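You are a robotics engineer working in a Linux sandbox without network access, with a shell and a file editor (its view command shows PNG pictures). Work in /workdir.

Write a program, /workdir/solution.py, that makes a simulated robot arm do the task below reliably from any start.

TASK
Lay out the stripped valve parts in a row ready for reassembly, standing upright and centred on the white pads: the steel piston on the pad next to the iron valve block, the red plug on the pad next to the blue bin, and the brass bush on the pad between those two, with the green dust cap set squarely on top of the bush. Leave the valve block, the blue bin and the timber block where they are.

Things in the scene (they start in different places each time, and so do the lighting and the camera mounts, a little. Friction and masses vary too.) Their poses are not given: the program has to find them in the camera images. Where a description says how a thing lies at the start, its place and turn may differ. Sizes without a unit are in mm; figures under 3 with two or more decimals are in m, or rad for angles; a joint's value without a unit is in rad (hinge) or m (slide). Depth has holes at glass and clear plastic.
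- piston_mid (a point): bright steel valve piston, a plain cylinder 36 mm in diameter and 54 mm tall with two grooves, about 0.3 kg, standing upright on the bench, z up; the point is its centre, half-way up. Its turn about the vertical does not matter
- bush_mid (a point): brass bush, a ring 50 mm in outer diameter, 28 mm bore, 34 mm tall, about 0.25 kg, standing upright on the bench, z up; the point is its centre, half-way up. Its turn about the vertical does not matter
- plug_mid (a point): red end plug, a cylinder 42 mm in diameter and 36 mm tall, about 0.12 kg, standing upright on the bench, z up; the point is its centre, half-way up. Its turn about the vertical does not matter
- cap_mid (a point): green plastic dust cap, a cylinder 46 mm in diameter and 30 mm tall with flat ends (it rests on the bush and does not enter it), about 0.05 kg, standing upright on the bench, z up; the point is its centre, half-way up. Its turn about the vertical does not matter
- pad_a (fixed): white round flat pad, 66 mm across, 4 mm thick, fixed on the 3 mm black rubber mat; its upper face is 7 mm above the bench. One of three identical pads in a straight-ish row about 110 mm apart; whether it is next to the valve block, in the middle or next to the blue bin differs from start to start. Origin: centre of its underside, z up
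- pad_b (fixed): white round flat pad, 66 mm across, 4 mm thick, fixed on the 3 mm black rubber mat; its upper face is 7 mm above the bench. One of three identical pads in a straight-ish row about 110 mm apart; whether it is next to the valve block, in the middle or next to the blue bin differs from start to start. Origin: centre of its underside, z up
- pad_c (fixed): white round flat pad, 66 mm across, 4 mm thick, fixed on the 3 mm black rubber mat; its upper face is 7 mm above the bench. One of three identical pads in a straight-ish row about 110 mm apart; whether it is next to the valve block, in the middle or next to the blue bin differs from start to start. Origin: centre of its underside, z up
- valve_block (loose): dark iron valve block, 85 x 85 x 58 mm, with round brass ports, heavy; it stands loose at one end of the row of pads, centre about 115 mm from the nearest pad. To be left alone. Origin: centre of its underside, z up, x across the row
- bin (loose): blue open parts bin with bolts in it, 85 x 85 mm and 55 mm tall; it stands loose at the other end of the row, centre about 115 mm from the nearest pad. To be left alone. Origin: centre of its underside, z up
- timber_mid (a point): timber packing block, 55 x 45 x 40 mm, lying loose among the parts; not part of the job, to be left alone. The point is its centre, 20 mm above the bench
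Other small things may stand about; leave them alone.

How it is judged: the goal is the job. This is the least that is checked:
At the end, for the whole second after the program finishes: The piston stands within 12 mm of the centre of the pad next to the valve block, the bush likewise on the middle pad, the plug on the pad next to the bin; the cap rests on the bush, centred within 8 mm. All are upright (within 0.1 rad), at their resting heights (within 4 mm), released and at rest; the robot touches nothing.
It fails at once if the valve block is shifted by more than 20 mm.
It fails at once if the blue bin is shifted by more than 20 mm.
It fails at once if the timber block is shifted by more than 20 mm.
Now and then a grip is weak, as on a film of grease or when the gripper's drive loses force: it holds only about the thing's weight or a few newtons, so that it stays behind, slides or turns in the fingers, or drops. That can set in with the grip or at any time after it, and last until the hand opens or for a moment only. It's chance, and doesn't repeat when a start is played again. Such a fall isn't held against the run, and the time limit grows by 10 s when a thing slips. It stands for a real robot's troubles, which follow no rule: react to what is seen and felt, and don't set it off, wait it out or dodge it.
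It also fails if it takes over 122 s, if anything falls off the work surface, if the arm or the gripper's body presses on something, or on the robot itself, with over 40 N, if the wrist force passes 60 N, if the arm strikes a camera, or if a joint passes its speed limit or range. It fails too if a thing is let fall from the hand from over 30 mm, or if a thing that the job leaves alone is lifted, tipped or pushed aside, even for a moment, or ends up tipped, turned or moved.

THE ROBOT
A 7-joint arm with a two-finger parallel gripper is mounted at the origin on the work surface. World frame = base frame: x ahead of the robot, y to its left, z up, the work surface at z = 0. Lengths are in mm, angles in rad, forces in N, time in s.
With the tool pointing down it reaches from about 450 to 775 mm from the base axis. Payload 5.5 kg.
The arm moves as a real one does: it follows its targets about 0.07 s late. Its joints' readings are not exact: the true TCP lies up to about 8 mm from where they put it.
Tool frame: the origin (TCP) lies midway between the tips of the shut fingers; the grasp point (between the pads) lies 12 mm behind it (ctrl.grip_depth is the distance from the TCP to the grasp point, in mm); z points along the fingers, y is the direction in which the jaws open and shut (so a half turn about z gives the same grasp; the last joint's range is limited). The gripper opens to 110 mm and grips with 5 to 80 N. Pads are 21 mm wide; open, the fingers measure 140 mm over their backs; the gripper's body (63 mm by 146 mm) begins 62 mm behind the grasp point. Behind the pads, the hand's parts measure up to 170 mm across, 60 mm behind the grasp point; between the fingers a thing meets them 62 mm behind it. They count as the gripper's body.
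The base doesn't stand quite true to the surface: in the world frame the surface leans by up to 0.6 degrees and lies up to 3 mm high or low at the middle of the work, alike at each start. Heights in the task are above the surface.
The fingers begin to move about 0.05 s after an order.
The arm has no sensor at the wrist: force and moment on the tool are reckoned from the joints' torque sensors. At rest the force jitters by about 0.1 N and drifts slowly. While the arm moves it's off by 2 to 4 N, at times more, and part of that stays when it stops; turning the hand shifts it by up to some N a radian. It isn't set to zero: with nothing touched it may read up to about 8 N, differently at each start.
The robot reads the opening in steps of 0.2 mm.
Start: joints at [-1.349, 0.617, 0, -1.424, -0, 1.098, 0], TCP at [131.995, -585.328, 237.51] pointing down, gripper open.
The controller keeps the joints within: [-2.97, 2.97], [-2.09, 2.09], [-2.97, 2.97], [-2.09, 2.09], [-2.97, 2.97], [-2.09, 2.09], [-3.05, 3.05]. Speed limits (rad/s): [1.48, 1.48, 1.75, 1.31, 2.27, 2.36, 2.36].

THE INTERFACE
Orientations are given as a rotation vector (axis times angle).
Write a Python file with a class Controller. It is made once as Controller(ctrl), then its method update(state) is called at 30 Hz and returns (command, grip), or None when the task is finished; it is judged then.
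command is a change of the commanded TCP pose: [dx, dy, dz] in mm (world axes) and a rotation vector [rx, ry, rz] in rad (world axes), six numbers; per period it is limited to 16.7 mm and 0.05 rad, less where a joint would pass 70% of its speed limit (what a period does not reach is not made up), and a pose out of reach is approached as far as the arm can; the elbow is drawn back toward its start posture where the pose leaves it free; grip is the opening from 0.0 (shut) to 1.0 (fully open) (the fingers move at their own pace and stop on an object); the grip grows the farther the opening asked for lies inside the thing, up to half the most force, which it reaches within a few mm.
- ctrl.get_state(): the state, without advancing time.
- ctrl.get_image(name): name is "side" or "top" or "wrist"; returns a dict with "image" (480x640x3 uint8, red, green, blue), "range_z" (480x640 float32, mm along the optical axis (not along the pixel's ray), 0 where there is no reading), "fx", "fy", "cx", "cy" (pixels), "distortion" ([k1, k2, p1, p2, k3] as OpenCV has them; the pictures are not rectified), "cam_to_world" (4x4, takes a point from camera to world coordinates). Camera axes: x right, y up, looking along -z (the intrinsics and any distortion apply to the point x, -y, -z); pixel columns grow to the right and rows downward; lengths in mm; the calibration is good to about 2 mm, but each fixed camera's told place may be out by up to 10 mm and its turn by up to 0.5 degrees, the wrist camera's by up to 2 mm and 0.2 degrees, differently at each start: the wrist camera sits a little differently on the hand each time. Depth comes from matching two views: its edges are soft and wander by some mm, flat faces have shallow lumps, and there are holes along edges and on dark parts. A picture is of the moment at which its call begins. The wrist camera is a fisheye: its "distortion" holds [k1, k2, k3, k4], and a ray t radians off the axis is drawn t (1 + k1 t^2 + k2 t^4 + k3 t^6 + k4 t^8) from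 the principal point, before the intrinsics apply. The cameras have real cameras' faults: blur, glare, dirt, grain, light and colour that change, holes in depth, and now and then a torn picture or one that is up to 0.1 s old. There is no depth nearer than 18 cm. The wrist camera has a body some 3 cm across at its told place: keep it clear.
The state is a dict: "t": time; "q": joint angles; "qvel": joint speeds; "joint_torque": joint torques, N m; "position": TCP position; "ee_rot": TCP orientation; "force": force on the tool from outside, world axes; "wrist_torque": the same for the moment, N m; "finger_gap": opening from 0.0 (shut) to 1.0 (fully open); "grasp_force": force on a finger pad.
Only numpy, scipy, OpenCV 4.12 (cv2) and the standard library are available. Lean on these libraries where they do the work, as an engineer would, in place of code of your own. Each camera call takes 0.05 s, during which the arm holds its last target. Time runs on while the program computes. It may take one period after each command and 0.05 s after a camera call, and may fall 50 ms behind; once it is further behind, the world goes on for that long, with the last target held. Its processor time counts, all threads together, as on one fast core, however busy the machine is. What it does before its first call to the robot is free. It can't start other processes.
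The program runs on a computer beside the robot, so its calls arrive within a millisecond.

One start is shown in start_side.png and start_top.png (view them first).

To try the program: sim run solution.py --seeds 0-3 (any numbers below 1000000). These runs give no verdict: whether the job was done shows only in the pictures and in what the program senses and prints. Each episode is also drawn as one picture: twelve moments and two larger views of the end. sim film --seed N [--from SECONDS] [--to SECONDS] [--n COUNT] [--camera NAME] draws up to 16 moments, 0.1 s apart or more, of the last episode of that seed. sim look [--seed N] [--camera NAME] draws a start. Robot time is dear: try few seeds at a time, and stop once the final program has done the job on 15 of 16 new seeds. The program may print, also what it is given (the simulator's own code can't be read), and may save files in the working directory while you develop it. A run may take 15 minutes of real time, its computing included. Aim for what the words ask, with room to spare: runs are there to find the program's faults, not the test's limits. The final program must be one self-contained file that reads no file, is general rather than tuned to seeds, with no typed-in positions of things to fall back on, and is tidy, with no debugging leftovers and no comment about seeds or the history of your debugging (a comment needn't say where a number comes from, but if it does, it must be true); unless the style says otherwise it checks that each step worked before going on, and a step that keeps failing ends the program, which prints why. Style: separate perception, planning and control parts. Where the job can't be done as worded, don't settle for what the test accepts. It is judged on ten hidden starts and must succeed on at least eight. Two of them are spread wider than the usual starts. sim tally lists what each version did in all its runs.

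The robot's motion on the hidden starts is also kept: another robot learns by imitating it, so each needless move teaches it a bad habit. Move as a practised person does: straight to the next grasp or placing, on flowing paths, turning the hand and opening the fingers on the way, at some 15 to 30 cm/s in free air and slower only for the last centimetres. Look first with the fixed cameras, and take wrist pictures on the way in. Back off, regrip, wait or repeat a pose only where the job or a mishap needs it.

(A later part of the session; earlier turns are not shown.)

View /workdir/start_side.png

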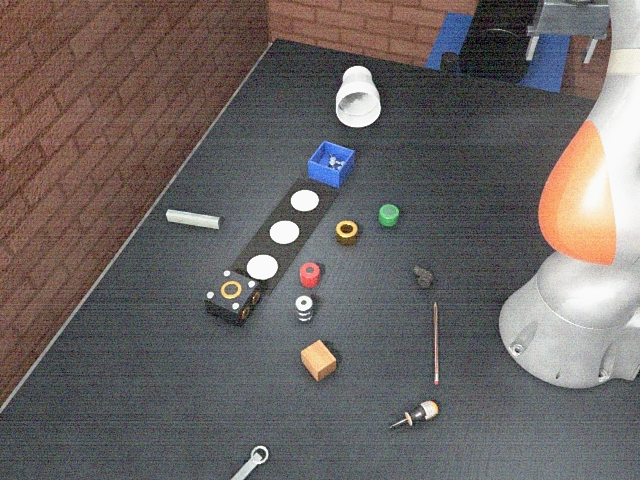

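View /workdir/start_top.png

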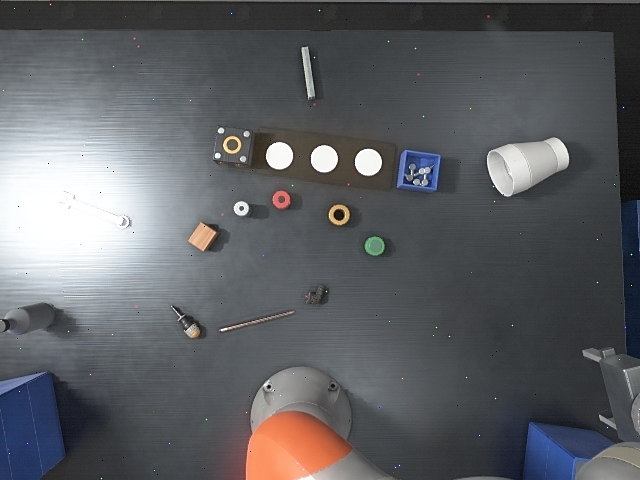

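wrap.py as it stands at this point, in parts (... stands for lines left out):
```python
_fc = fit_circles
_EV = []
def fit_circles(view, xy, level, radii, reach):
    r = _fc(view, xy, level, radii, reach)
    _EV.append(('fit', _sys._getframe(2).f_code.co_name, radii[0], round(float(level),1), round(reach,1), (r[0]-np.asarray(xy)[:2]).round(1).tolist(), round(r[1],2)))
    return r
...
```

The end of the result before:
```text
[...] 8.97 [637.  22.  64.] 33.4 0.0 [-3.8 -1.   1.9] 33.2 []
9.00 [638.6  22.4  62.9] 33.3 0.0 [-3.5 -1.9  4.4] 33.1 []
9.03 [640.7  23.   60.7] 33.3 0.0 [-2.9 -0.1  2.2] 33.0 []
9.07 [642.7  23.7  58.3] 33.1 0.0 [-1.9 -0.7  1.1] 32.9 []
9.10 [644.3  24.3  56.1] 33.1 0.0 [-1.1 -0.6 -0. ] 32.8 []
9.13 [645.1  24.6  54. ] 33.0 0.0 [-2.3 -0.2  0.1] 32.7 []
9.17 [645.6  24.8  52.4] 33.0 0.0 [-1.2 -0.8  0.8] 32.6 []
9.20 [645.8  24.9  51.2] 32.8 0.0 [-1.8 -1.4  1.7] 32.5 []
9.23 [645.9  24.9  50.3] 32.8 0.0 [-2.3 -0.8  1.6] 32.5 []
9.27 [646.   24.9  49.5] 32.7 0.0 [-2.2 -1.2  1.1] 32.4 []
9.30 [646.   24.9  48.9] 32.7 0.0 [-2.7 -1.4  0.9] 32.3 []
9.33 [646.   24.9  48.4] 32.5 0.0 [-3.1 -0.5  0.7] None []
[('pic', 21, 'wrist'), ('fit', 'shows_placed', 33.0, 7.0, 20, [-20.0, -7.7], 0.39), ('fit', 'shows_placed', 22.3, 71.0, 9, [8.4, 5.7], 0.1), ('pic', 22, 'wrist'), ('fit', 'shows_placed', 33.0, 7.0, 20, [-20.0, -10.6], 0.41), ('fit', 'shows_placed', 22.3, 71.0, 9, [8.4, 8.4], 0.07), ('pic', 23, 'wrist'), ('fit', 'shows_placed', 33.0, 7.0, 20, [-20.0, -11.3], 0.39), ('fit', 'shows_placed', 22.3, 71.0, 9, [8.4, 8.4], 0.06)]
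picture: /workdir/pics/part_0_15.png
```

```bash
cd /workdir; python3 - <<'E'
from lg import *
from mont import mont
d='logs/1799217948576_13896'
L=load(d)
for l in L[-22:]:print('%.2f'%l['st']['t'],l['st']['position'],l['pose'],l['off'])
ims=[]
for n in (20,21,23):
    s=pic(d,n);ims+=[s['image'][...,::-1]];print(s['cam_to_world'][:3,3])
for n in (20,21,23):
    s=pic(d,n);ims+=[cv2.applyColorMap(((s['range_z']-150)*1.5).clip(0,255).astype('u1'),cv2.COLORMAP_TURBO)]
cv2.imwrite('m.png',mont(ims,3));print(pickle.load(open(d+'/scene.pkl','rb'))['pads'])
E
```

View /workdir/m.png

View /workdir/pics/part_0_15.png

```text
14.43 [588.1 -16.   46.3] [594.9   1.3  60.4  -0.    0. ] [ -7.7 -17.2  -1.7]
14.47 [588.1 -16.   46. ] [594.9   1.3  60.1  -0.    0. ] [ -7.7 -17.2  -1.7]
14.50 [588.1 -16.   45.7] [594.9   1.3  60.7  -0.    0. ] [ -7.7 -17.2  -1.7]
14.53 [588.2 -16.   45.7] [594.9   1.3  60.7  -0.    0. ] [ -7.7 -17.2  -1.7]
14.57 [588.2 -16.   45.8] [594.9   1.3  60.7  -0.    0. ] [ -7.7 -17.2  -1.7]
14.60 [588.2 -16.   45.8] [594.9   1.3  60.8  -0.    0. ] [ -7.7 -17.2  -1.7]
14.63 [588.1 -16.   45.8] [594.9   1.3  61.6  -0.    0. ] [ -7.7 -17.2  -1.7]
14.67 [588.1 -16.   45.9] [594.9   1.3  63.2  -0.    0. ] [ -7.7 -17.2  -1.7]
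14.70 [588.1 -15.9  46.2] [594.9   1.3  65.8  -0.    0. ] [ -7.7 -17.2  -1.7]
14.73 [588.  -15.9  47.2] [594.9   1.3  69.5  -0.    0. ] [ -7.7 -17.2  -1.7]
14.77 [588. -16.  49.] [594.9   1.3  74.2  -0.    0. ] [ -7.7 -17.2  -1.7]
14.80 [587.9 -15.9  51.7] [594.9   1.4  79.8  -0.    0. ] [ -7.7 -17.2  -1.7]
14.83 [587.8 -15.9  55.6] [594.6   1.8  86.   -0.    0. ] [ -7.7 -17.2  -1.7]
14.87 [587.8 -15.9  60.4] [594.1   2.7  92.1  -0.    0. ] [ -7.7 -17.2  -1.7]
14.90 [587.8 -15.7  66.1] [593.1   4.2  97.8  -0.    0. ] [ -7.7 -17.2  -1.7]
14.93 [587.5 -15.2  72.1] [591.7   6.4 102.6  -0.    0. ] [ -7.7 -17.2  -1.7]
14.97 [586.9 -14.3  78.1] [589.7   9.4 106.5  -0.    0. ] [ -7.7 -17.2  -1.7]
15.00 [586.  -12.7  83.6] [587.2  13.3 109.2  -0.    0. ] [ -7.7 -17.2  -1.7]
15.03 [584.6 -10.3  88.3] [584.1  18.1 110.9  -0.    0. ] [ -7.7 -17.2  -1.7]
15.07 [582.5  -7.2  91.9] [580.4  23.7 111.7  -0.    0. ] [ -7.7 -17.2  -1.7]
15.10 [580.   -3.1  94.6] [576.3  30.1 112.   -0.    0. ] [ -7.7 -17.2  -1.7]
15.13 [576.7   1.9  96.2] [576.3  30.1 112.   -0.    0. ] [ -7.7 -17.2  -1.7]
[652.  -17.2 210.5]
[657.2   2.3 234.1]
[650.2  13.6 235.1]
[[ 574.7 -112.6]
 [ 594.9    1.7]
 [ 581.8  111.6]]
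```

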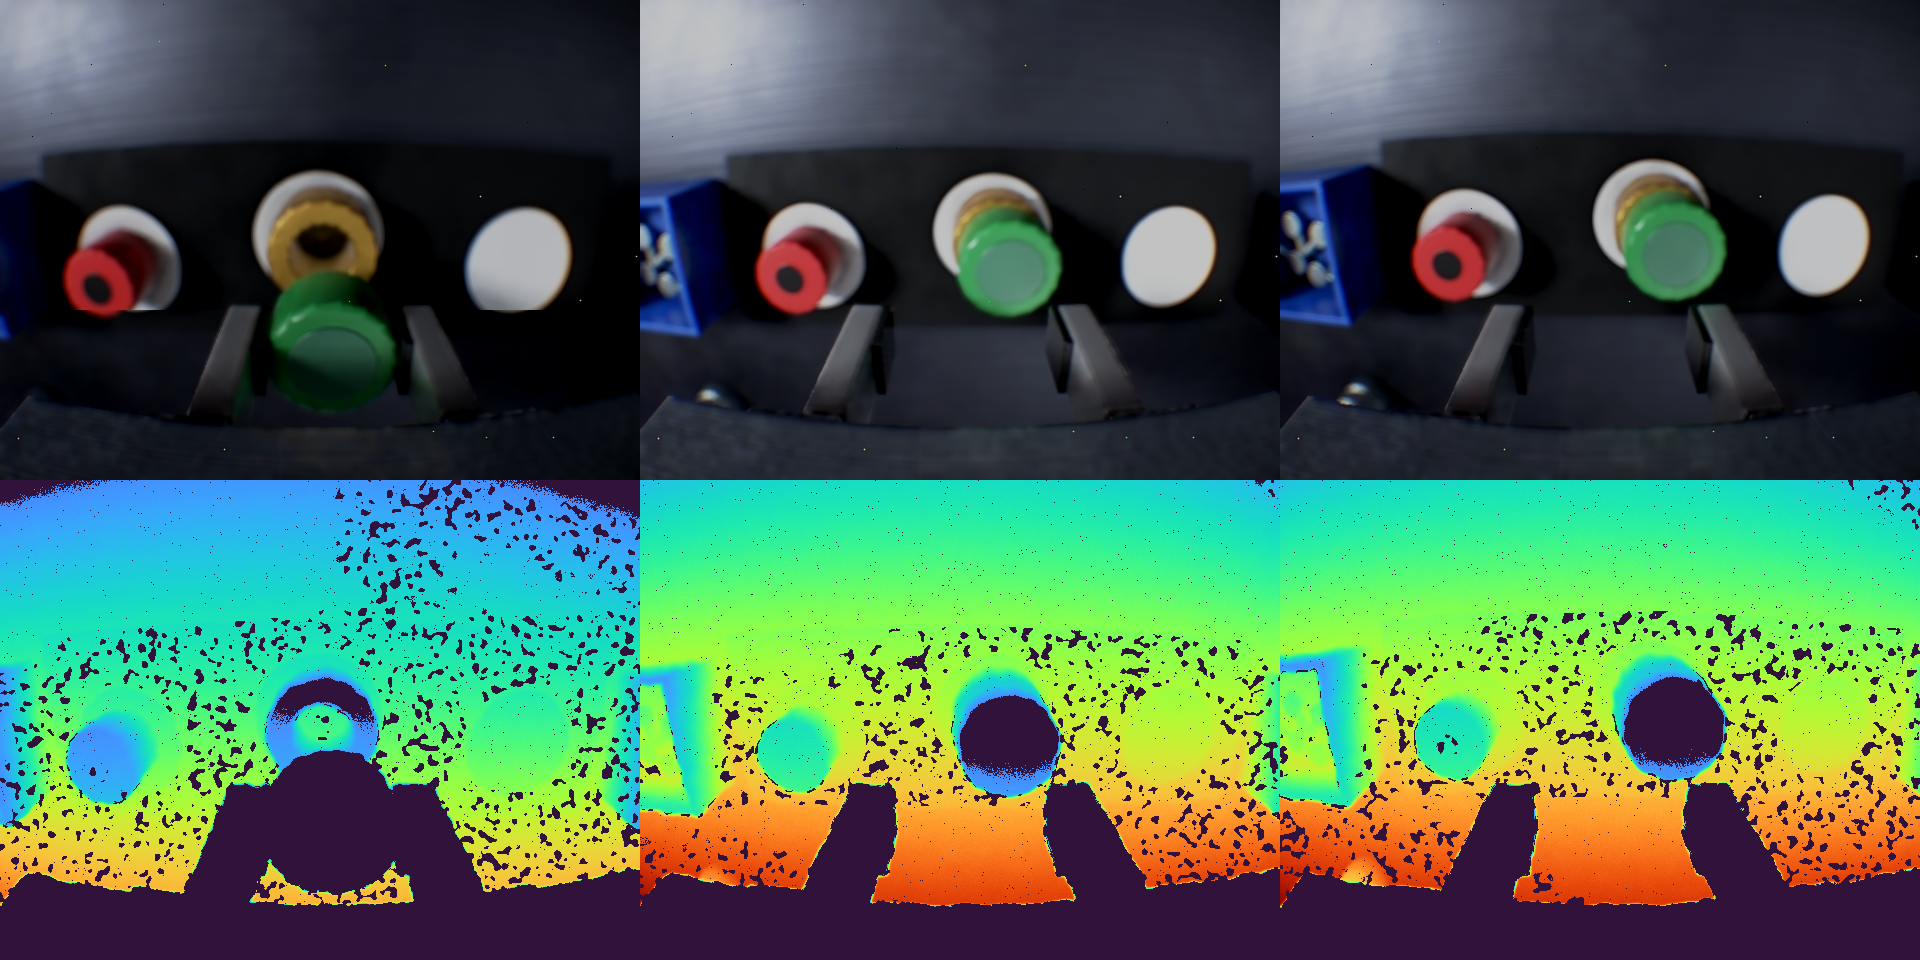

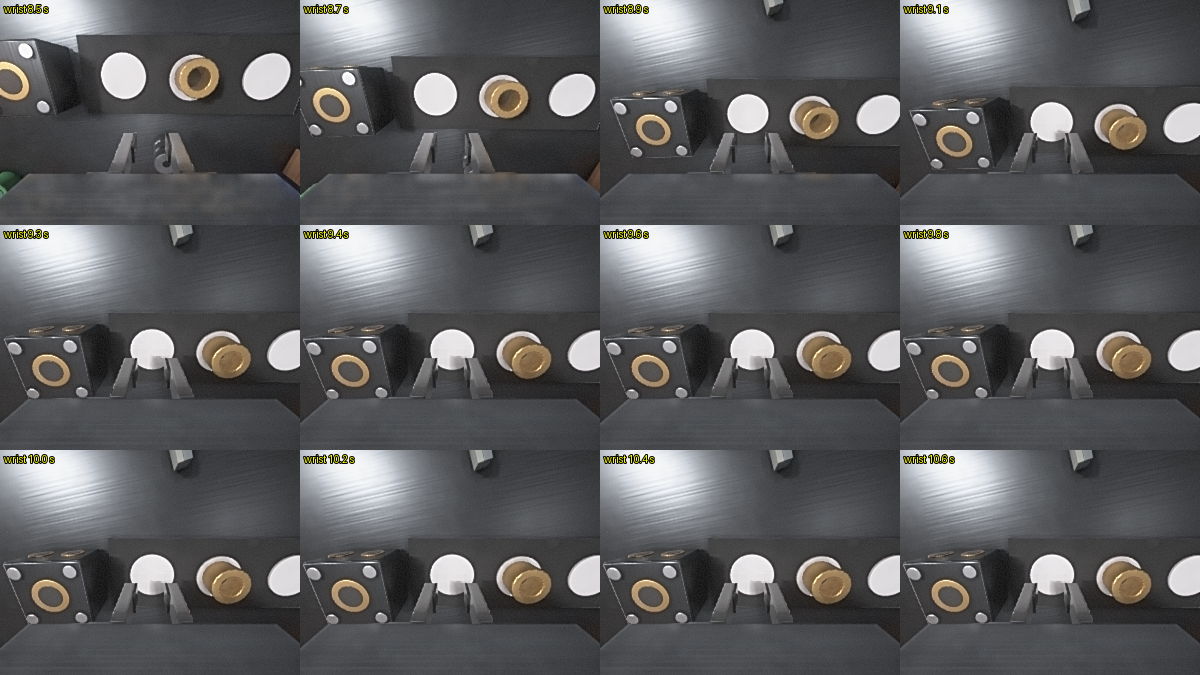

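```bash
cd /workdir; cp solution.py v1.py; cat > patch.py <<'EOF'
s=open('v1.py').read()
def rep(a,b):
    global s
    assert s.count(a)==1,(s.count(a),a); s=s.replace(a,b)
def between(a,b,new):
    global s
    i=s.index(a);j=s.index(b,i);s=s[:i]+new+s[j:]
rep("54.0, 5.8,","54.0, 5.2,");rep("36.0, 9.0,","36.0, 8.0,")
rep("PLACED_WITHIN = 4.5","PLACED_WITHIN = 5.0")
between("def fit_circles(","class Scene:",'''def fit_circles(view, xy, level, radii, reach, white=False):
    """Centre, within reach of xy, and edge score (0..1) of concentric circles at this level."""
    step = 0.7 if reach < 15 else 1.0
    n = int((max(radii) + 3) / step)
    window = Grid(xy, 2 * reach + 3, step)
    grid = Grid(xy, step * (window.shape[0] + 2 * n + 0.5), step)
    colour = view.overhead(grid, level)[0]
    if white:
        colour = 3 * np.minimum.reduce(cv2.split(colour))
    smooth = cv2.GaussianBlur(np.sqrt(colour + 4), (0, 0), 0.8 / step)
    gx, gy = (cv2.Sobel(smooth, -1, dx, 1 - dx, scale=1 / (8 * step)) for dx in (0, 1))
    gxx, gxy, gyy = (sum(cv2.split(g)) for g in (gx * gx, gx * gy, gy * gy))
    energy = gxx + gyy + cv2.GaussianBlur(gxx + gyy, (0, 0), 3 / step) + 0.008
    directions = np.dstack([(gxx - gyy) / energy, 2 * gxy / energy])
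    x, y = step * np.mgrid[-n:n + 1, -n:n + 1]
    angle = np.arctan2(y, x)
    weight = sum(np.exp(-0.5 * (np.hypot(x, y) - r) ** 2) for r in radii)
    template = np.dstack([weight * np.cos(2 * angle), weight * np.sin(2 * angle)]) / weight.sum()
    centre, score = window.peak(cv2.matchTemplate(directions, np.float32(template), cv2.TM_CCORR))
    return centre, score if np.abs(centre - xy[:2]).max() <= reach else 0.0


def see_top(view, shape, xy, level, reach):
    """Centre of a part's top face, or None.  Glare may wipe out the mark and leave only the rim."""
    for radii, enough in (((shape.radius - 0.5, shape.mark), 0.27), ((shape.radius - 0.5,), 0.3)):
        centre, score = fit_circles(view, xy, level, radii, reach)
        if score > enough:
            return centre
    return None


def see_pad(view, xy, reach):
    """Centre of a pad, which may be half hidden, or None."""
    centre, score = fit_circles(view, xy, PAD_TOP, (PAD_RADIUS,), reach, white=True)
    return centre if score > 0.2 else None


def see_slide(view, shape, top):
    """How far a held part has slid down from having its top at this point; None if not seen."""
    if see_top(view, shape, top, top[2], 1.2) is not None:
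        return 0.0
    slides = np.arange(0, 25, 3.0)
    scores = [fit_circles(view, top, top[2] - s, (shape.radius - 0.5, shape.mark), 1.5)[1] for s in slides]
    return slides[np.argmax(scores)] + 2 if max(scores) > 0.22 else None


def see_mark(view, shape, face):
    """Whether an end face (a Lie) bears the mark of the top; None if it is not seen clearly."""
    square_on = view.moved(-face.centre, Rotation.align_vectors([UP], [face.axis])[0], face.centre)
    fits = []
    for level in (-4.0, -2.0, 0.0, 2.0, 4.0):
        centre, rim = fit_circles(square_on, np.zeros(2), level, (shape.radius - 0.5,), 9)
        fits.append((rim, fit_circles(square_on, centre, level, (shape.mark,), 3)[1]))
    rim, mark = np.max(fits, axis=0)
    return True if mark > 0.25 else False if rim > 0.25 and mark < 0.15 else None


def cylinder_distance(points, shape, lie):
    """Signed distance of each point from the surface of a part."""
    along = (points - lie.centre) @ lie.axis
    radial = np.linalg.norm(points - lie.centre - along[:, None] * lie.axis, axis=1)
    beyond = np.column_stack([radial - shape.radius, np.abs(along) - shape.height / 2])
    return np.linalg.norm(np.maximum(beyond, 0), axis=1) + np.minimum(beyond.max(axis=1), 0)


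def fit_cylinder(points, shape):
    """How the part lies, on an end or on its side, to fit these points of its upper surface."""
    top = np.percentile(points[:, 2], 90)
    middle = points[:, :2].mean(axis=0)
    fits = []
    for yaw in (None, 0.0, 0.8, 1.6, 2.4):
        def lie(p):
            return Lie(p[:3], UP if yaw is None else heading(p[3]))

        start = [*middle, top - (shape.height / 2 if yaw is None else shape.radius), yaw or 0.0]
        fit = optimize.least_squares(lambda p: cylinder_distance(points, shape, lie(p)), start,
                                     loss="soft_l1", x_scale=[1, 1, 1, 0.05], max_nfev=15)
        fits.append((fit.cost, lie(fit.x)))
    return min(fits, key=lambda fit: fit[0])[1]


''')
between("    def obstacles(self","class Registration",'''    def heights(self, without=None):
        """Height map of the clutter and the parts."""
        heights = self.clutter.copy()
        for shape, lie in self.parts.items():
            if shape is not without:
                reach = shape.radius if on_end(lie) else np.hypot(shape.radius, shape.height / 2)
                inside = MAP_AREA.distance(lie.centre) < reach + 1.5
                top = lie.centre[2] + (shape.height / 2 if on_end(lie) else shape.radius)
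                heights[inside] = np.maximum(heights[inside], top)
        return heights

    def obstacles(self, without=None):
        """Tops (x, y, height) of the columns that the clutter and the parts fill."""
        heights = self.heights(without)
        return np.column_stack([MAP_AREA.origin + MAP_AREA.step * np.argwhere(heights > 0), heights[heights > 0]])

    def stray_points(self, view, rays, shape):
        """Points of the biggest thing of the part's colour that is not on the map, or None."""
        points, colours = view.cloud(rays, 25.0)
        if not len(points):
            return None
        known = ndimage.maximum_filter(self.heights(without=shape), 3)[MAP_AREA.cells(points)]
        stray = (points[:, 2] > np.maximum(known + 8, 20)) & (points[:, 2] < 120)
        area = np.zeros(MAP_AREA.shape)
        np.add.at(area, MAP_AREA.cells(points), stray * tint(colours[None], shape.hue)[0] * rays.step ** 2)
        xy, cover = MAP_AREA.peak(MAP_AREA.ring_mean(area / MAP_AREA.step ** 2, 0, 24))
        near = stray & (np.linalg.norm(points[:, :2] - xy, axis=1) < 40)
        return points[near] if cover > 0.1 and near.sum() > 10 else None

    def find(self, view, shape, around):
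        """How a lost part lies in a wrist view (which end is its top is left open), or None."""
        view = self.grounded(view, around)
        points = self.stray_points(view, Grid(around, 520, 3.0), shape)
        if points is None:
            return None
        lie = fit_cylinder(points[points[:, 2] > np.percentile(points[:, 2], 90) - 14], shape)
        if not on_end(lie):
            return lie
        base = lie.centre[2] - shape.height / 2
        levels = np.array([self.relief(lie.centre[None])[0], PAD_TOP + BUSH.height])
        if np.abs(levels - base).min() < 5:
            base = levels[np.argmin(np.abs(levels - base))]
        xy = see_top(view, shape, lie.centre, base + shape.height, 10)
        return standing(shape, lie.centre if xy is None else xy, base)

    def spot(self, shots, shape):
        """Roughly where new pictures from the fixed cameras show a lost part, or None."""
        for name, surveyed in self.fixed_views.items():
            view, new = copy.copy(surveyed), View(shots[name])
            view.image, view.depth = new.image, new.depth
            points = self.stray_points(view, MAP_RAYS, shape)
            if points is not None and points[:, 2].max() < 100:
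                return np.median(points, axis=0)
        return None

    def goal(self, shape):
        if shape is CAP:
            return standing(CAP, self.parts[BUSH].centre, PAD_TOP + BUSH.height)
        return standing(shape, self.pads[PAD_OF[shape]], PAD_TOP)

    def is_placed(self, shape):
        lie = self.parts[shape]
        error = lie.centre - self.goal(shape).centre
        return lie.axis[2] > 0.5 and np.hypot(*error[:2]) <= PLACED_WITHIN and abs(error[2]) < 3

    def confirm_placed(self, view, shape):
        """Whether a wrist view shows the part upright at its goal, measured against its pad."""
        goal, pad = self.goal(shape).centre, self.pads[PAD_OF[shape]]
        view = self.grounded(view, goal)
        seen = see_pad(view, pad, 9)
        if seen is not None:
            view = view.moved(np.append(pad - seen, 0))
        top = see_top(view, shape, goal, goal[2] + shape.height / 2, 8)
        if top is None or np.linalg.norm(top - goal[:2]) > PLACED_WITHIN:
            return False
        self.parts[shape] = Lie(np.append((top + goal[:2]) / 2, goal[2]), UP)
        return True


''')
between("class Registration","# ======================================================================== planning",'''class Registration:
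    """Kalman filter for the offset from the scene frame to the arm's readings.

    Any picture may be an old one, so the likeliest few readings of the evidence are kept.
    """

    AGES = ((0.8, 0.0, 0.004), (0.2, 0.05, 0.03))  # chance, mean and spread of a picture's age, s

    def __init__(self):
        self.restart(np.zeros(3), (12.0, 12.0, 6.0))

    def restart(self, offset, deviation):
        self.beliefs = [(0.0, offset, np.diag(np.square(deviation)))]  # log weight, mean, covariance

    def new_target(self, distance):
        """The farther apart two things are, the less the offset at one says about the other."""
        doubt = (2.5 + 0.01 * distance) * np.array([1.0, 1.0, 0.5])
        self.restart(self.offset, np.sqrt(self.beliefs[0][2].diagonal() + doubt ** 2))

    @property
    def offset(self):
        return self.beliefs[0][1]

    @property
    def reach(self):
        """How far from its expected place a target may show."""
        return float(np.clip(3 * np.sqrt(self.beliefs[0][2].diagonal()[:2].max()), 12, 34))

    def correct(self, error, drift, climb):
        """Take in a target's measured error.  With a picture's age it grows by drift and climb."""
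        measured, beliefs = self.offset + error, []
        for (weight, mean, covariance), (chance, age, spread) in itertools.product(self.beliefs, self.AGES):
            noise = 0.7 ** 2 * np.eye(3) + spread ** 2 * np.outer(drift, drift)
            noise[2, 2] += (spread * climb) ** 2
            surprise = measured - age * drift - mean
            inverse = np.linalg.inv(covariance + noise)
            likelihood = np.log(chance) - 0.5 * (surprise @ inverse @ surprise - np.linalg.slogdet(inverse)[1])
            gain = covariance @ inverse
            beliefs.append((weight + likelihood, mean + gain @ surprise, covariance - gain @ covariance))
        self.beliefs = sorted(beliefs, key=lambda belief: -belief[0])[:4]


''')
rep('''def heading(angle):''','''def on_end(lie):
    return abs(lie.axis[2]) > 0.5


def bearing(vector, near=0.0):
    """Direction of a vector seen from above, within half a turn of `near`."""
    return near + (np.arctan2(vector[1], vector[0]) - near + np.pi) % (2 * np.pi) - np.pi


def heading(angle):''')
rep("MAP_AREA = Grid((570, -30), (690, 1260), 6.0)","MAP_AREA = Grid((570, -30), (690, 1260), 6.0)\nMAP_RAYS = Grid((570, -30), (690, 1260), 4.0)")
rep("""        rays = Grid((570, -30), (690, 1260), 4.0)
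        clouds = [view.cloud(rays)[0]""","""        clouds = [view.cloud(MAP_RAYS)[0]""")
between("    def __init__(self, views):","        along = (pads[2]",'''    def __init__(self, shots):
        """Survey from the fixed cameras' pictures, the top one first; raises GiveUp if unsure."""
        pads, self.fixed_views = None, {}
        for name, shot in shots.items():
            view = View(shot).levelled()
            own = None if view is None else find_pads(view)
            if own is not None:
                pads = own if pads is None else pads
                self.fixed_views[name] = view.moved(np.append((pads - own).mean(axis=0), 0))
        if pads is None:
            raise GiveUp("the row of pads is not seen")
        views = list(self.fixed_views.values())
''')
rep("np.arctan2(along[1], along[0]) - np.pi / 2","bearing(along) - np.pi / 2")

# ---- planning
rep('''def ramp(seconds''','''def free_spots(scene, near, obstacles):
    """Places on the bare bench with room around them, the nearest first."""
    spots = near[:2] + np.mgrid[-210:211:35, -210:211:35].reshape(2, -1).T
    rims = [scene.relief(spots + 38 * heading(angle)[:2]) for angle in np.arange(8) * np.pi / 4]
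    room = spatial.KDTree(obstacles[:, :2]).query(spots)[0]
    radius = np.linalg.norm(spots, axis=1)
    spots = spots[(np.max(rims, axis=0) == 0) & (room > 60) & (radius > 440) & (radius < 720)]
    return spots[np.argsort(np.linalg.norm(spots - near[:2], axis=1))][:12]


def plan_turnover(scene, shape):
    """For a part that is not upright: a grasp, and the hand pose and lie to set it down with.

    A quarter turn about the jaw axis stands a lying part up, or lays an upturned one down.  If
    the arm cannot do that where the part lies, the part is moved and pointed outward first.
    """
    centre, axis = lie = scene.parts[shape]
    obstacles = scene.obstacles(without=shape)
    outward = bearing(centre)
    around = outward + np.radians(np.arange(-150, 151, 30))
    point = centre + (shape.grasp_height - shape.height / 2) * (UP if on_end(lie) else axis)
    point = point if on_end(lie) else point + 3 * UP
    spots = free_spots(scene, centre, obstacles)
    leans = [(38, -90), (-52, 90), (25, -90)] + ([] if on_end(lie) else [(0, 0), (15, 0), (-15, 0)])
    for pitch, change in np.radians(leans):
        sides = [side for side in (axis, -axis) if side @ axis * change <= 0]
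        yaws = around if on_end(lie) else [bearing(side, outward) for side in sides]
        picks = np.array([[*point, yaw, pitch] for yaw in yaws])
        grasp, _ = best_grasp(shape, picks, 30 * np.abs(picks[:, 3] - outward), obstacles)
        for xy in spots if grasp else []:
            ends = np.array([[*xy, 0, yaw, pitch + change] for yaw in around])
            turns = hand_rotation(ends) * hand_rotation(grasp.pose).inv()
            axes = turns.apply(axis)
            height = shape.height / 2 if axes[0, 2] > 0.5 else shape.radius
            ends[:, :3] += height * UP + turns.apply(point - centre)
            good = (axes[:, 2] > 0.5) | (axes @ heading(outward) > 0.4)
            for share in (0.2, 0.4, 0.6, 0.8):
                good &= within_reach(grasp.pose + share * (ends - grasp.pose), lifts=(80,))
            if not good.any():
                continue
            end, _ = best_grasp(shape, ends[good], 30 * np.abs(ends[good, 3] - grasp.pose[3]), obstacles)
            if end and end.clearance > 10:
                turn = hand_rotation(end.pose) * hand_rotation(grasp.pose).inv()
                return grasp, end.pose, Lie(np.append(xy, height), turn.apply(axis))
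    raise GiveUp(f"the {shape.name} has fallen where the hand cannot turn it upright")


def viewpoint(xy, yaw):
    """A pose from which the wrist camera looks down on this place, or as near as the arm gets."""
    radius = np.linalg.norm(xy[:2])
    return np.array([*(xy[:2] * np.clip(radius, 440, 740) / radius), LOOK_HEIGHT + 25, yaw, 0.0])


def end_viewpoints(lie):
    """For each end of a lying part that the wrist camera can face: its direction and the pose."""
    for end in sorted((lie.axis, -lie.axis), key=lambda axis: -axis @ lie.centre):
        pose = np.array([*(lie.centre + 45 * end)[:2], LOOK_HEIGHT, bearing(end, bearing(lie.centre)), 0.45])
        if within_reach(pose[None], lifts=(0,))[0]:
            yield end, pose


def ramp(seconds''')
rep("import ndimage, optimize","import ndimage, optimize, spatial")
rep("def within_reach(poses):","def within_reach(poses, lifts=(0, 50, 100)):")
rep("for lift in (0, 50, 100):","for lift in lifts:")

# ---- control
rep("    LAG = 0.093  # from giving a target to the arm being there\n","    LAG = 0.033  # the arm follows its target like two first-order lags of this length\n")
rep("""        self.sent = deque([(state["t"], self.position, self.rotation)], maxlen=8)
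""","""        self.sent = np.zeros(6)
        self.behind = np.zeros((2, 6))  # how far each of the two lags trails the target
""")
between("    def sense(self","    @property\n    def gap",'''    def sense(self, state):
        elapsed = state["t"] - self.state["t"]
        self.state = state
        self.forces.append(state["force"])
        decay = np.exp(-DT / 4 / self.LAG)
        for quarters_left in range(round(4 * elapsed / DT), 0, -1):
            self.behind += self.sent / 4 if quarters_left <= 4 else 0
            self.behind[0] *= decay
            self.behind[1] = self.behind[0] + decay * (self.behind[1] - self.behind[0])
        self._make_up_shortfall()

    def _make_up_shortfall(self):
        """The robot drops what it cannot do in a period: keep the record of its target true."""
        shift = self.state["position"] - self.position + self.behind[1, :3]
        turn = (Rotation.from_rotvec(self.state["ee_rot"]) * self.rotation.inv()).as_rotvec() + self.behind[1, 3:]
        moving = np.linalg.norm(self.behind[1, :3]) + 200 * np.linalg.norm(self.behind[1, 3:])
        if np.linalg.norm(shift) + 200 * np.linalg.norm(turn) > 2 + 0.3 * moving:
            self.position = self.position + 0.3 * shift
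            self.rotation = Rotation.from_rotvec(0.3 * turn) * self.rotation

    @property
    def velocity(self):
        return (self.behind[1, :3] - self.behind[0, :3]) / (0.88 * self.LAG)

''')
rep("        self.velocity = np.zeros(3)\n","")
between('''        self.sent.append((self.state["t"]''',"class Job:",'''        self.sent = np.concatenate([shift, turn])
        if self.squeezing:
            self._keep_grip()
        return self.sent.copy(), float(np.clip(self.opening / MAX_OPENING, 0, 1))

    def _keep_grip(self):
        """Hold the grip force; with none felt, close in, so that the gap tells if the part is gone."""
        force = self.state["grasp_force"]
        if force < 1:
            self.opening = self.gap - 6
        else:
            self.opening = max(self.opening + 0.005 * (force - self.GRIP_FORCE), self.gap - 1.2)


''')
rep("""    def set_opening(self""","""    def look_from_afar(self):
        return {name: self.ctrl.get_image(name) for name in ("top", "side")}

    def set_opening(self""")
between("class Job:","class Controller:",'''class Job:
    """The steps of the job, as generators that yield one command a period."""

    MAX_MISHAPS = 4  # for one part
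    MAX_TURNOVERS = 4
    CREEP_SPEED = 9.0

    def __init__(self, arm):
        self.arm = arm
        self.home = arm.pose
        self.scene = None
        self.unchecked = None  # the part last let go, until a picture shows it in place
        self.just_found = set()  # parts measured from close by since the last grasp
        self.stack_offset = None  # the registration with which the bush was put down
        self.let_go = MAX_OPENING  # an opening that there is room for around the part in hand
        self.turnovers = Counter()

    def run(self):
        yield from self.survey()
        mishaps = Counter()
        while True:
            try:
                todo = [shape for shape in PARTS if not self.scene.is_placed(shape)]
                if not todo:
                    yield from self.withdraw()
                    return
                yield from self.work_on(todo)
            except Mishap as mishap:
                print(f"{self.arm.state['t']:.1f} s: {mishap}")
                mishaps[mishap.shape] += 1
                if mishaps[mishap.shape] > self.MAX_MISHAPS:
                    raise GiveUp(f"too many mishaps, the last with the {mishap}") from None
                yield from self.recover(mishap.shape)

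    def survey(self):
        for tries_left in range(4, -1, -1):
            try:
                self.scene = Scene(self.arm.look_from_afar())
                return
            except GiveUp:
                if not tries_left:
                    raise
            yield self.arm.command()

    def work_on(self, todo):
        """Stand a fallen part up, or else take the next part to its place."""
        scene = self.scene
        for shape in todo:
            if not is_upright(scene.parts[shape]):
                yield from self.turn_over(shape)
                return
        ready = [shape for shape in todo if shape is not CAP or BUSH not in todo]
        shape, grasp = choose_part(scene, ready, self.arm.pose[:2])
        yield from self.approach(shape, grasp)
        hold = yield from self.grip(shape)
        yield from self.put(shape, hold, scene.goal(shape), scene.row_yaw, grasp.pose[4])
        self.unchecked = shape
        if shape is BUSH:
            self.stack_offset = self.arm.registration.offset

    def fix_on(self, view, shape, top):
        """Correct the registration from a part's top (shape None: a pad) expected at this point."""
        registration = self.arm.registration
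        level = self.scene.bench_error(view, top) or 0.0
        view = view.moved(-level * UP)
        reach = registration.reach
        xy = see_pad(view, top, reach) if shape is None else see_top(view, shape, top, top[2], reach)
        if xy is None:
            return False
        climb = view.velocity[2]
        drift = view.velocity + climb * (top - view.eye) / (view.eye[2] - top[2])
        registration.correct(np.append(xy - top[:2], level), drift, climb)
        return True

    def check_released(self):
        """See, while leaving it, that the part last let go stands where it should."""
        shape, self.unchecked = self.unchecked, None
        if not any(self.scene.confirm_placed(self.arm.look(), shape) for _ in range(3)):
            raise Mishap(shape, "is not seen standing where it was put")

    def eased(self, pose, contact_height):
        """The pose, held back so that the hand only creeps where it might touch down."""
        speed = self.CREEP_SPEED + 6 * max(self.arm.pose[2] - contact_height, 0)
        return np.array([*pose[:2], max(pose[2], self.arm.pose[2] - speed * DT), *pose[3:]])

    def approach(self, shape, grasp):
        """Bring the open hand around a part, steering by wrist pictures on the way in."""
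        arm, scene, start = self.arm, self.scene, self.arm.pose
        lie = scene.parts[shape]
        top = lie.centre + shape.height / 2 * UP
        fixed = shape in self.just_found
        self.just_found.clear()
        path = plan_move(start, grasp.pose, scene.obstacles(), GRIP_DEPTH + 10, 0 if fixed else LOOK_HEIGHT)
        risen = np.argmax(path[:, 2])
        registered = arm.registration.reach < 30
        arm.registration.new_target(np.linalg.norm(grasp.pose[:2] - start[:2]))
        looks, last_look = [22, 3] if is_upright(lie) else [], -np.inf
        for tick in itertools.count():
            pose = path[min(tick, len(path) - 1)]
            left = np.linalg.norm(pose[:2] - grasp.pose[:2])
            if pose[2] > start[2] + 45 or tick >= risen:
                arm.set_opening(grasp.opening)
            if self.unchecked and (pose[2] > start[2] + 60 or tick >= risen):
                self.check_released()
            elif not registered and left < 120:
                registered = True
                self.register_on_row(top)
            elif looks and left < looks[0] and tick >= max(last_look + 3, risen - 6):
                fixed |= self.fix_on(arm.look(), shape, top)
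                looks, last_look = looks[1:], tick
            if left < 8 and tick >= risen and pose[2] < top[2] + GRIP_DEPTH + 14:
                fixed = fixed or any(self.fix_on(arm.look(), shape, top) for _ in range(2))
                if not fixed:
                    raise Mishap(shape, "is not seen where it was expected")
                while not arm.settled:
                    yield arm.command()
            if np.linalg.norm(arm.push) > 20:
                raise Mishap(shape, "the hand met something on the way in")
            if not is_upright(lie) and left < 8 and tick > risen:
                pose = self.eased(pose, grasp.pose[2] + 2)  # a leaning hand passes close to the bench
                if arm.push[2] > 8 and pose[2] < grasp.pose[2] + 5:
                    yield arm.command(arm.pose + [0, 0, 2, 0, 0])
                    break
            yield arm.command(pose)
            if tick >= len(path) - 1 and pose[2] <= path[-1, 2]:
                break
        self.let_go = grasp.opening

    def register_on_row(self, target):
        """The first registration, from the pad that is best in view on the way to a target."""
        view = self.arm.look()
        pad = min(self.scene.pads, key=lambda xy: np.linalg.norm(xy - view.eye[:2]))
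        if self.fix_on(view, None, np.append(pad, PAD_TOP)):
            self.arm.registration.new_target(np.linalg.norm(pad - target[:2]))

    def grip(self, shape):
        """Close on the part; returns where its centre then is, relative to the grasp point."""
        arm, width = self.arm, 2 * shape.radius
        arm.set_opening(width - 5)
        for _ in range(15):
            yield arm.command()
            if arm.state["grasp_force"] > 8 and arm.gap < width + 2:
                break
        if abs(arm.gap - width) > 3.5 or arm.state["grasp_force"] <= 8:
            raise Mishap(shape, f"no firm grip (gap {arm.gap:.0f} mm, {arm.state['grasp_force']:.0f} N)")
        arm.squeeze()
        lie = self.scene.parts[shape]
        seen = None
        if is_upright(lie):
            seen = see_top(arm.look(), shape, lie.centre, lie.centre[2] + shape.height / 2, 6)
        hold = (lie.centre if seen is None else np.append(seen, lie.centre[2])) - arm.grasp_point()
        if seen is None:  # the jaws have centred it between them
            jaw_axis = heading(arm.pose[3] + np.pi / 2)
            hold -= (hold @ jaw_axis) * jaw_axis
        return hold

    def put(self, shape, hold, goal, yaw, pitch):
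        """Carry the held part to its goal, lower it until it touches, and let go."""
        arm, scene, start = self.arm, self.scene, self.arm.pose
        taken_from = scene.parts[shape]
        upright = is_upright(taken_from)

        def held_centre(pose):
            return (hand_rotation(pose) * hand_rotation(start).inv()).apply(hold)

        end = np.array([0, 0, 0, yaw, pitch])
        end[:3] = goal.centre - held_centre(end)
        below = shape.height / 2 - hold[2] if upright else np.hypot(shape.radius, shape.height / 2) + 6
        path = plan_move(start, end - [0, 0, 4, 0, 0], scene.obstacles(without=shape), below + 20, below + 48,
                         leave=taken_from.centre[2] + shape.height / 2 + GRIP_DEPTH)
        risen = np.argmax(path[:, 2])
        arm.registration.new_target(np.linalg.norm(end[:2] - start[:2]))
        looks, last_look = [70, 6] if upright else [], -np.inf
        slide = 0.0 if upright else 6.0  # how much lower than planned the part may hang
        for tick in itertools.count():
            pose = path[min(tick, len(path) - 1)]
            left = np.linalg.norm(pose[:2] - end[:2])
            if arm.gap < 2 * shape.radius - 3.5:
                if np.linalg.norm(arm.grasp_point()[:2] - start[:2]) > 25:
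                    scene.parts[shape] = standing(shape, arm.grasp_point(), 0.0)
                raise Mishap(shape, "slipped out of the fingers")
            if upright and shape is CAP and self.stack_offset is not None and tick == risen - 5:
                arm.registration.restart(self.stack_offset, (1.0, 1.0, 0.7))
            if looks and left < looks[0] and tick >= max(last_look + 4, risen - 4):
                view = arm.look()
                slide = see_slide(view, shape, arm.grasp_point() + held_centre(pose) + shape.height / 2 * UP)
                slide = 20.0 if slide is None else slide
                self.fix_on(view, None, np.append(scene.pads[PAD_OF[shape]], PAD_TOP))
                looks, last_look = looks[1:], tick
            if left < 8 and tick > risen and abs(pose[4] - pitch) < 0.05:
                contact_height = end[2] + 2 + slide
                pose = self.eased(pose, contact_height)
                if arm.push[2] > (5 if arm.pose[2] < contact_height + 2 else 12):
                    break
            if tick >= len(path) and arm.pose[2] <= path[-1, 2]:
                break
            yield arm.command(pose)
        scene.parts[shape] = goal
        yield from self.release(shape)

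    def release(self, shape):
        arm = self.arm
        self.let_go = 2 * shape.radius + 18
        arm.set_opening(self.let_go)
        yield arm.command(arm.pose + [0, 0, 0.6, 0, 0])
        for _ in range(30):
            if arm.gap > 2 * shape.radius + 4:
                return
            yield arm.command()
        raise GiveUp("the fingers do not open")

    def withdraw(self):
        """Rise clear of the last part and see that it stands."""
        if self.unchecked:
            start = self.arm.pose
            lift = np.array([0, 0, max(LOOK_HEIGHT - start[2], 65), 0, 0])
            for share in ramp(lift[2] / VERTICAL_SPEED, 0.35):
                yield self.arm.command(start + share * lift)
            self.check_released()

    # ---- after a mishap

    def recover(self, shape):
        """Stop, and find the part again, with those that it may have knocked."""
        arm, scene = self.arm, self.scene
        arm.set_opening(self.let_go)
        self.unchecked = None
        glide = arm.step * [1, 1, arm.step[2] > 0, 1, 1]
        for share in (0.8, 0.6, 0.4, 0.2, 0.0, 0.0):
            yield arm.command(arm.pose + share * glide)
        before = scene.parts[shape]
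        if is_upright(before) and not scene.is_placed(shape) and self.stayed_behind(shape):
            return
        yield from self.locate(shape)
        places = (before.centre[:2], scene.parts[shape].centre[:2])
        for other in PARTS:
            covered = other is BUSH and scene.parts[CAP].centre[2] > BUSH.height
            near = min(np.linalg.norm(scene.parts[other].centre[:2] - xy) for xy in places) < 70
            if other is not shape and near and not covered:
                yield from self.locate(other)

    def stayed_behind(self, shape):
        """Whether two pictures from where the hand is show the part still standing in its place."""
        centre = self.scene.parts[shape].centre
        tops = [see_top(self.arm.look(), shape, centre, centre[2] + shape.height / 2, 6) for _ in range(2)]
        if tops[0] is None or tops[1] is None or np.linalg.norm(tops[1] - tops[0]) > 1:
            return False
        self.scene.parts[shape] = Lie(np.append(tops[1], centre[2]), UP)
        self.just_found.add(shape)
        return True

    def move_to(self, end):
        """Take the empty hand to a viewpoint and let it settle."""
        for pose in plan_move(self.arm.pose, end, self.scene.obstacles(), GRIP_DEPTH + 15, end[2]):
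            if pose[2] > LOOK_HEIGHT - 10:
                self.arm.set_opening(MAX_OPENING)
            yield self.arm.command(pose)
        for _ in range(4):
            yield self.arm.command()

    def locate(self, shape):
        """Find a part and how it lies, following it with the wrist camera until it is at rest."""
        arm, scene = self.arm, self.scene
        guess, last, misses = scene.parts[shape].centre, None, 0
        for _ in range(25):
            pose = viewpoint(guess, scene.row_yaw)
            if np.linalg.norm((arm.pose - pose) * [1, 1, 3, 60, 300]) > 45:
                yield from self.move_to(pose)
            lie = scene.find(arm.look(), shape, arm.pose[:2])
            if lie and last and np.linalg.norm(lie.centre - last.centre) < 2.5:
                yield from self.tell_top(shape, lie)
                self.just_found.add(shape)
                return
            last, misses = lie, misses + (lie is None)
            if lie:
                guess = lie.centre
            elif misses % 2 == 0:
                guess = scene.spot(arm.look_from_afar(), shape)
                if guess is None:
                    yield from self.move_to(self.home)
                    guess = scene.spot(arm.look_from_afar(), shape)
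                if guess is None or misses > 6:
                    raise GiveUp(f"the {shape.name} is nowhere to be seen")
            for _ in range(12 if lie and not on_end(lie) else 1):  # on its side it may be rolling
                yield arm.command()
        raise GiveUp(f"the {shape.name} does not come to rest")

    def tell_top(self, shape, lie):
        """Record how a part lies, with the mark on its top telling which way round it is."""
        if not on_end(lie) and lie.axis @ lie.centre < 0:
            lie = Lie(lie.centre, -lie.axis)
        self.scene.parts[shape] = lie
        if shape is BUSH:  # its ends look alike
            return
        for end, pose in [(UP, None)] if on_end(lie) else end_viewpoints(lie):
            if pose is not None:
                yield from self.move_to(pose)
            view = self.scene.grounded(self.arm.look(), lie.centre)
            marked = see_mark(view, shape, Lie(lie.centre + end * shape.height / 2, end))
            if marked is not None:
                self.scene.parts[shape] = Lie(lie.centre, end if marked else -end)
                return

    def turn_over(self, shape):
        self.turnovers[shape] += 1
        if self.turnovers[shape] > self.MAX_TURNOVERS:
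            raise GiveUp(f"the {shape.name} will not stand upright")
        grasp, end, lie = plan_turnover(self.scene, shape)
        self.just_found.add(shape)
        yield from self.approach(shape, grasp)
        hold = yield from self.grip(shape)
        yield from self.put(shape, hold, lie, *end[3:])
        yield from self.locate(shape)


''')
rep("def on_end(lie):","def is_upright(lie):\n    return lie.axis[2] > 0.5\n\n\ndef on_end(lie):")
rep("return lie.axis[2] > 0.5 and np.hypot","return is_upright(lie) and np.hypot")
rep("def __init__(self, shot, offset=(0, 0, 0)):","def __init__(self, shot, offset=(0, 0, 0), velocity=(0, 0, 0)):")
rep("        self.eye = pose[:3, 3] - offset\n","        self.eye = pose[:3, 3] - offset\n        self.velocity = velocity\n")
rep('"wrist"), self.registration.offset)','"wrist"), self.registration.offset, self.velocity)')
open('solution.py','w').write(s)
EOF
python3 patch.py && sed -i 's/def fit_circles(view, xy, level, radii, reach):/def fit_circles(view, xy, level, radii, reach, **k):/; s/_fc(view, xy, level, radii, reach)/_fc(view, xy, level, radii, reach, **k)/' wrap.py && cat > show.sh <<'E'
for d in $(ls -d logs/* | tail -$1); do echo $d; python3 lg.py $d | grep -E "${2:-fix_on|confirm|grip'|release}" | sed -E "s/ \[ *-?[0-9.]+ +-?[0-9.]+ *\] off/ off/; s/, 'wrist'//g" | cut -c1-${3:-230}; done
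E
sh dev.sh 13-13 && sh show.sh 1
```

View /workdir/m.png

```text
seed 13: ran (22.12 s, 0.07 s of it while the program computed)
  peaks (forces smoothed over 0.04 s; joint_speed as a share of its limit): {'wrist_N': 17.38, 'joint_speed': 0.54}
  printed:
    logs/1799218252701_22019
seed 13 drawn, picture: /workdir/pics/film_19_13.png
1 run
logs/1799218252701_22019
1.57 approach [ 390.  -362.8  114.9] off [0. 0. 0.] cpu 58 (2) ('fix_on', 33.0, 7.0, 34.0, [-3.0, -6.0], 0.0)
1.98 approach [ 462.5 -300.3   99.5] off [-11.7 -22.6  -2.3] cpu 42 (3) ('fix_on', 20.5, 36.0, 34.0, [-11.8, -22.7], 0.58)
2.17 approach [ 474.3 -290.1   77.2] off [-12.  -22.8  -2.2] cpu 43 (4) ('fix_on', 20.5, 36.0, 12.0, [-0.3, -0.3], 0.58)
2.92 put [ 476.5 -288.2   22.2] off [-12.  -22.8  -2.2] cpu 47 (5) ('grip', 20.5, 36.0, 6, [-0.3, -0.8], 0.46)
4.70 put [565.7  50.3 112. ] off [ -8.8 -16.   -2.3] cpu 44 (6) ('see_slide', 20.5, 126.0, 1.2, [0.2, 0.1], 0.45) ('fix_on', 33.0, 7.0, 20.0, [3.2, 7.1], 0.55)
5.05 put [580.9 108.2  89.3] off [ -8.  -15.7  -2.2] cpu 48 (7) ('see_slide', 20.5, 116.6, 1.2, [0.0, 0.1], 0.46) ('fix_on', 33.0, 7.0, 12.0, [1.8, 0.5], 0.44)
6.03 release [582.  112.4  28.9] off [ -8.  -15.7  -2.2] cpu 1
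6.57 approach [565.8 112.7  92.1] off [ -8.  -15.7  -2.2] cpu 38 (8) ('confirm_placed', 33.0, 7.0, 9, [1.1, -0.0], 0.45) ('confirm_placed', 20.5, 43.0, 8, [-0.3, -0.4], 0.5)
7.18 approach [444.6 114.3 103.4] off [ -7.5 -14.5  -2.7] cpu 48 (9) ('fix_on', 24.5, 34.0, 12.4, [0.6, 1.2], 0.58)
7.40 approach [426.5 114.5  77.2] off [ -8.  -14.5  -2.7] cpu 46 (10) ('fix_on', 24.5, 34.0, 12.0, [-0.8, 0.1], 0.59)
8.15 put [424.1 114.6  21.2] off [ -8.  -14.5  -2.7] cpu 47 (11) ('grip', 24.5, 34.0, 6, [-0.6, -1.0], 0.51)
9.07 put [539.5  39.2  68.9] off [ -8.1 -16.3  -1.7] cpu 52 (12) ('see_slide', 24.5, 81.9, 1.2, [-0.2, 0.4], 0.5) ('fix_on', 33.0, 7.0, 13.7, [-0.1, -1.9], 0.45)
9.42 put [590.6   5.8  63.6] off [ -7.7 -16.4  -1.6] cpu 55 (13) ('see_slide', 24.5, 81.0, 1.2, [-0.1, 0.5], 0.46) ('fix_on', 33.0, 7.0, 12.0, [0.7, -0.1], 0.43)
10.30 release [595.4   2.7  27.9] off [ -7.7 -16.4  -1.6] cpu 0
10.83 approach [579.5   0.3  91.1] off [ -7.7 -16.4  -1.6] cpu 51 (14) ('confirm_placed', 33.0, 7.0, 9, [0.0, 0.7], 0.39) ('confirm_placed', 24.5, 41.0, 8, [-0.1, -0.9], 0.43)
11.52 approach [447.8 -19.8 103.4] off [ -9.  -14.8  -2.4] cpu 43 (15) ('fix_on', 22.5, 30.0, 12.7, [-1.4, 1.6], 0.39)
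11.73 approach [432.1 -22.2  77.2] off [ -9.4 -14.8  -2.4] cpu 49 (16) ('fix_on', 22.5, 30.0, 12.0, [-0.6, 0.2], 0.36)
12.52 put [430.5 -22.5  20.2] off [ -9.4 -14.8  -2.4] cpu 50 (17) ('grip', 22.5, 30.0, 6, [-0.7, 0.3], 0.31)
13.37 put [530.5  -8.3  89. ] off [ -7.8 -15.8  -1.7] cpu 51 (18) ('see_slide', 22.5, 99.0, 1.2, [-0.0, 0.3], 0.28) ('fix_on', 33.0, 7.0, 12.0, [-0.2, 1.0], 0.46)
13.75 put [590.    0.2  85.9] off [ -7.7 -15.8  -1.7] cpu 47 (19) ('see_slide', 22.5, 98.7, 1.2, [0.1, 0.2], 0.28) ('fix_on', 33.0, 7.0, 12.0, [0.2, 0.0], 0.43)
14.60 release [595.5   1.   60.7] off [ -7.7 -15.8  -1.7] cpu 0
15.23 approach [572.3  36.6 112. ] off [ -7.7 -15.8  -1.7] cpu 65 (20) ('confirm_placed', 33.0, 7.0, 9, [-0.2, 0.4], 0.36) ('confirm_placed', 22.5, 71.0, 8, [0.4, -1.3], 0.32)
16.05 approach [459.1 210.5 103.4] off [ -4.  -16.8  -2.9] cpu 51 (21) ('fix_on', 17.5, 54.0, 15.7, [3.8, -1.2], 0.45)
16.27 approach [449.5 225.3  77.2] off [ -4.2 -16.4  -2.8] cpu 49 (22) ('fix_on', 17.5, 54.0, 12.0, [-0.2, 0.6], 0.58)
16.95 put [448.7 226.5  33.2] off [ -4.2 -16.4  -2.8] cpu 62 (23) ('grip', 17.5, 54.0, 6, [-0.5, -1.2], 0.5)
18.73 put [528.2 -70.7  81. ] off [ -9.5 -16.9  -1.3] cpu 53 (24) ('see_slide', 17.5, 101.9, 1.2, [-0.2, 0.7], 0.46) ('fix_on', 33.0, 7.0, 18.4, [-5.4, -0.4], 0.49)
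19.08 put [ 571.3 -108.3   72.4] off [ -9.1 -16.8  -1.3] cpu 51 (25) ('see_slide', 17.5, 99.9, 1.2, [0.1, 0.6], 0.47) ('fix_on', 33.0, 7.0, 12.0, [0.7, 0.1], 0.41)
19.97 release [ 575.1 -111.4   39.6] off [ -9.1 -16.8  -1.3] cpu 0
20.77  [ 575.1 -111.4  112. ] off [ -9.1 -16.8  -1.3] cpu 50 (26) ('confirm_placed', 33.0, 7.0, 9, [0.2, 0.6], 0.44) ('confirm_placed', 17.5, 61.0, 8, [-0.1, -0.0], 0.48)
```

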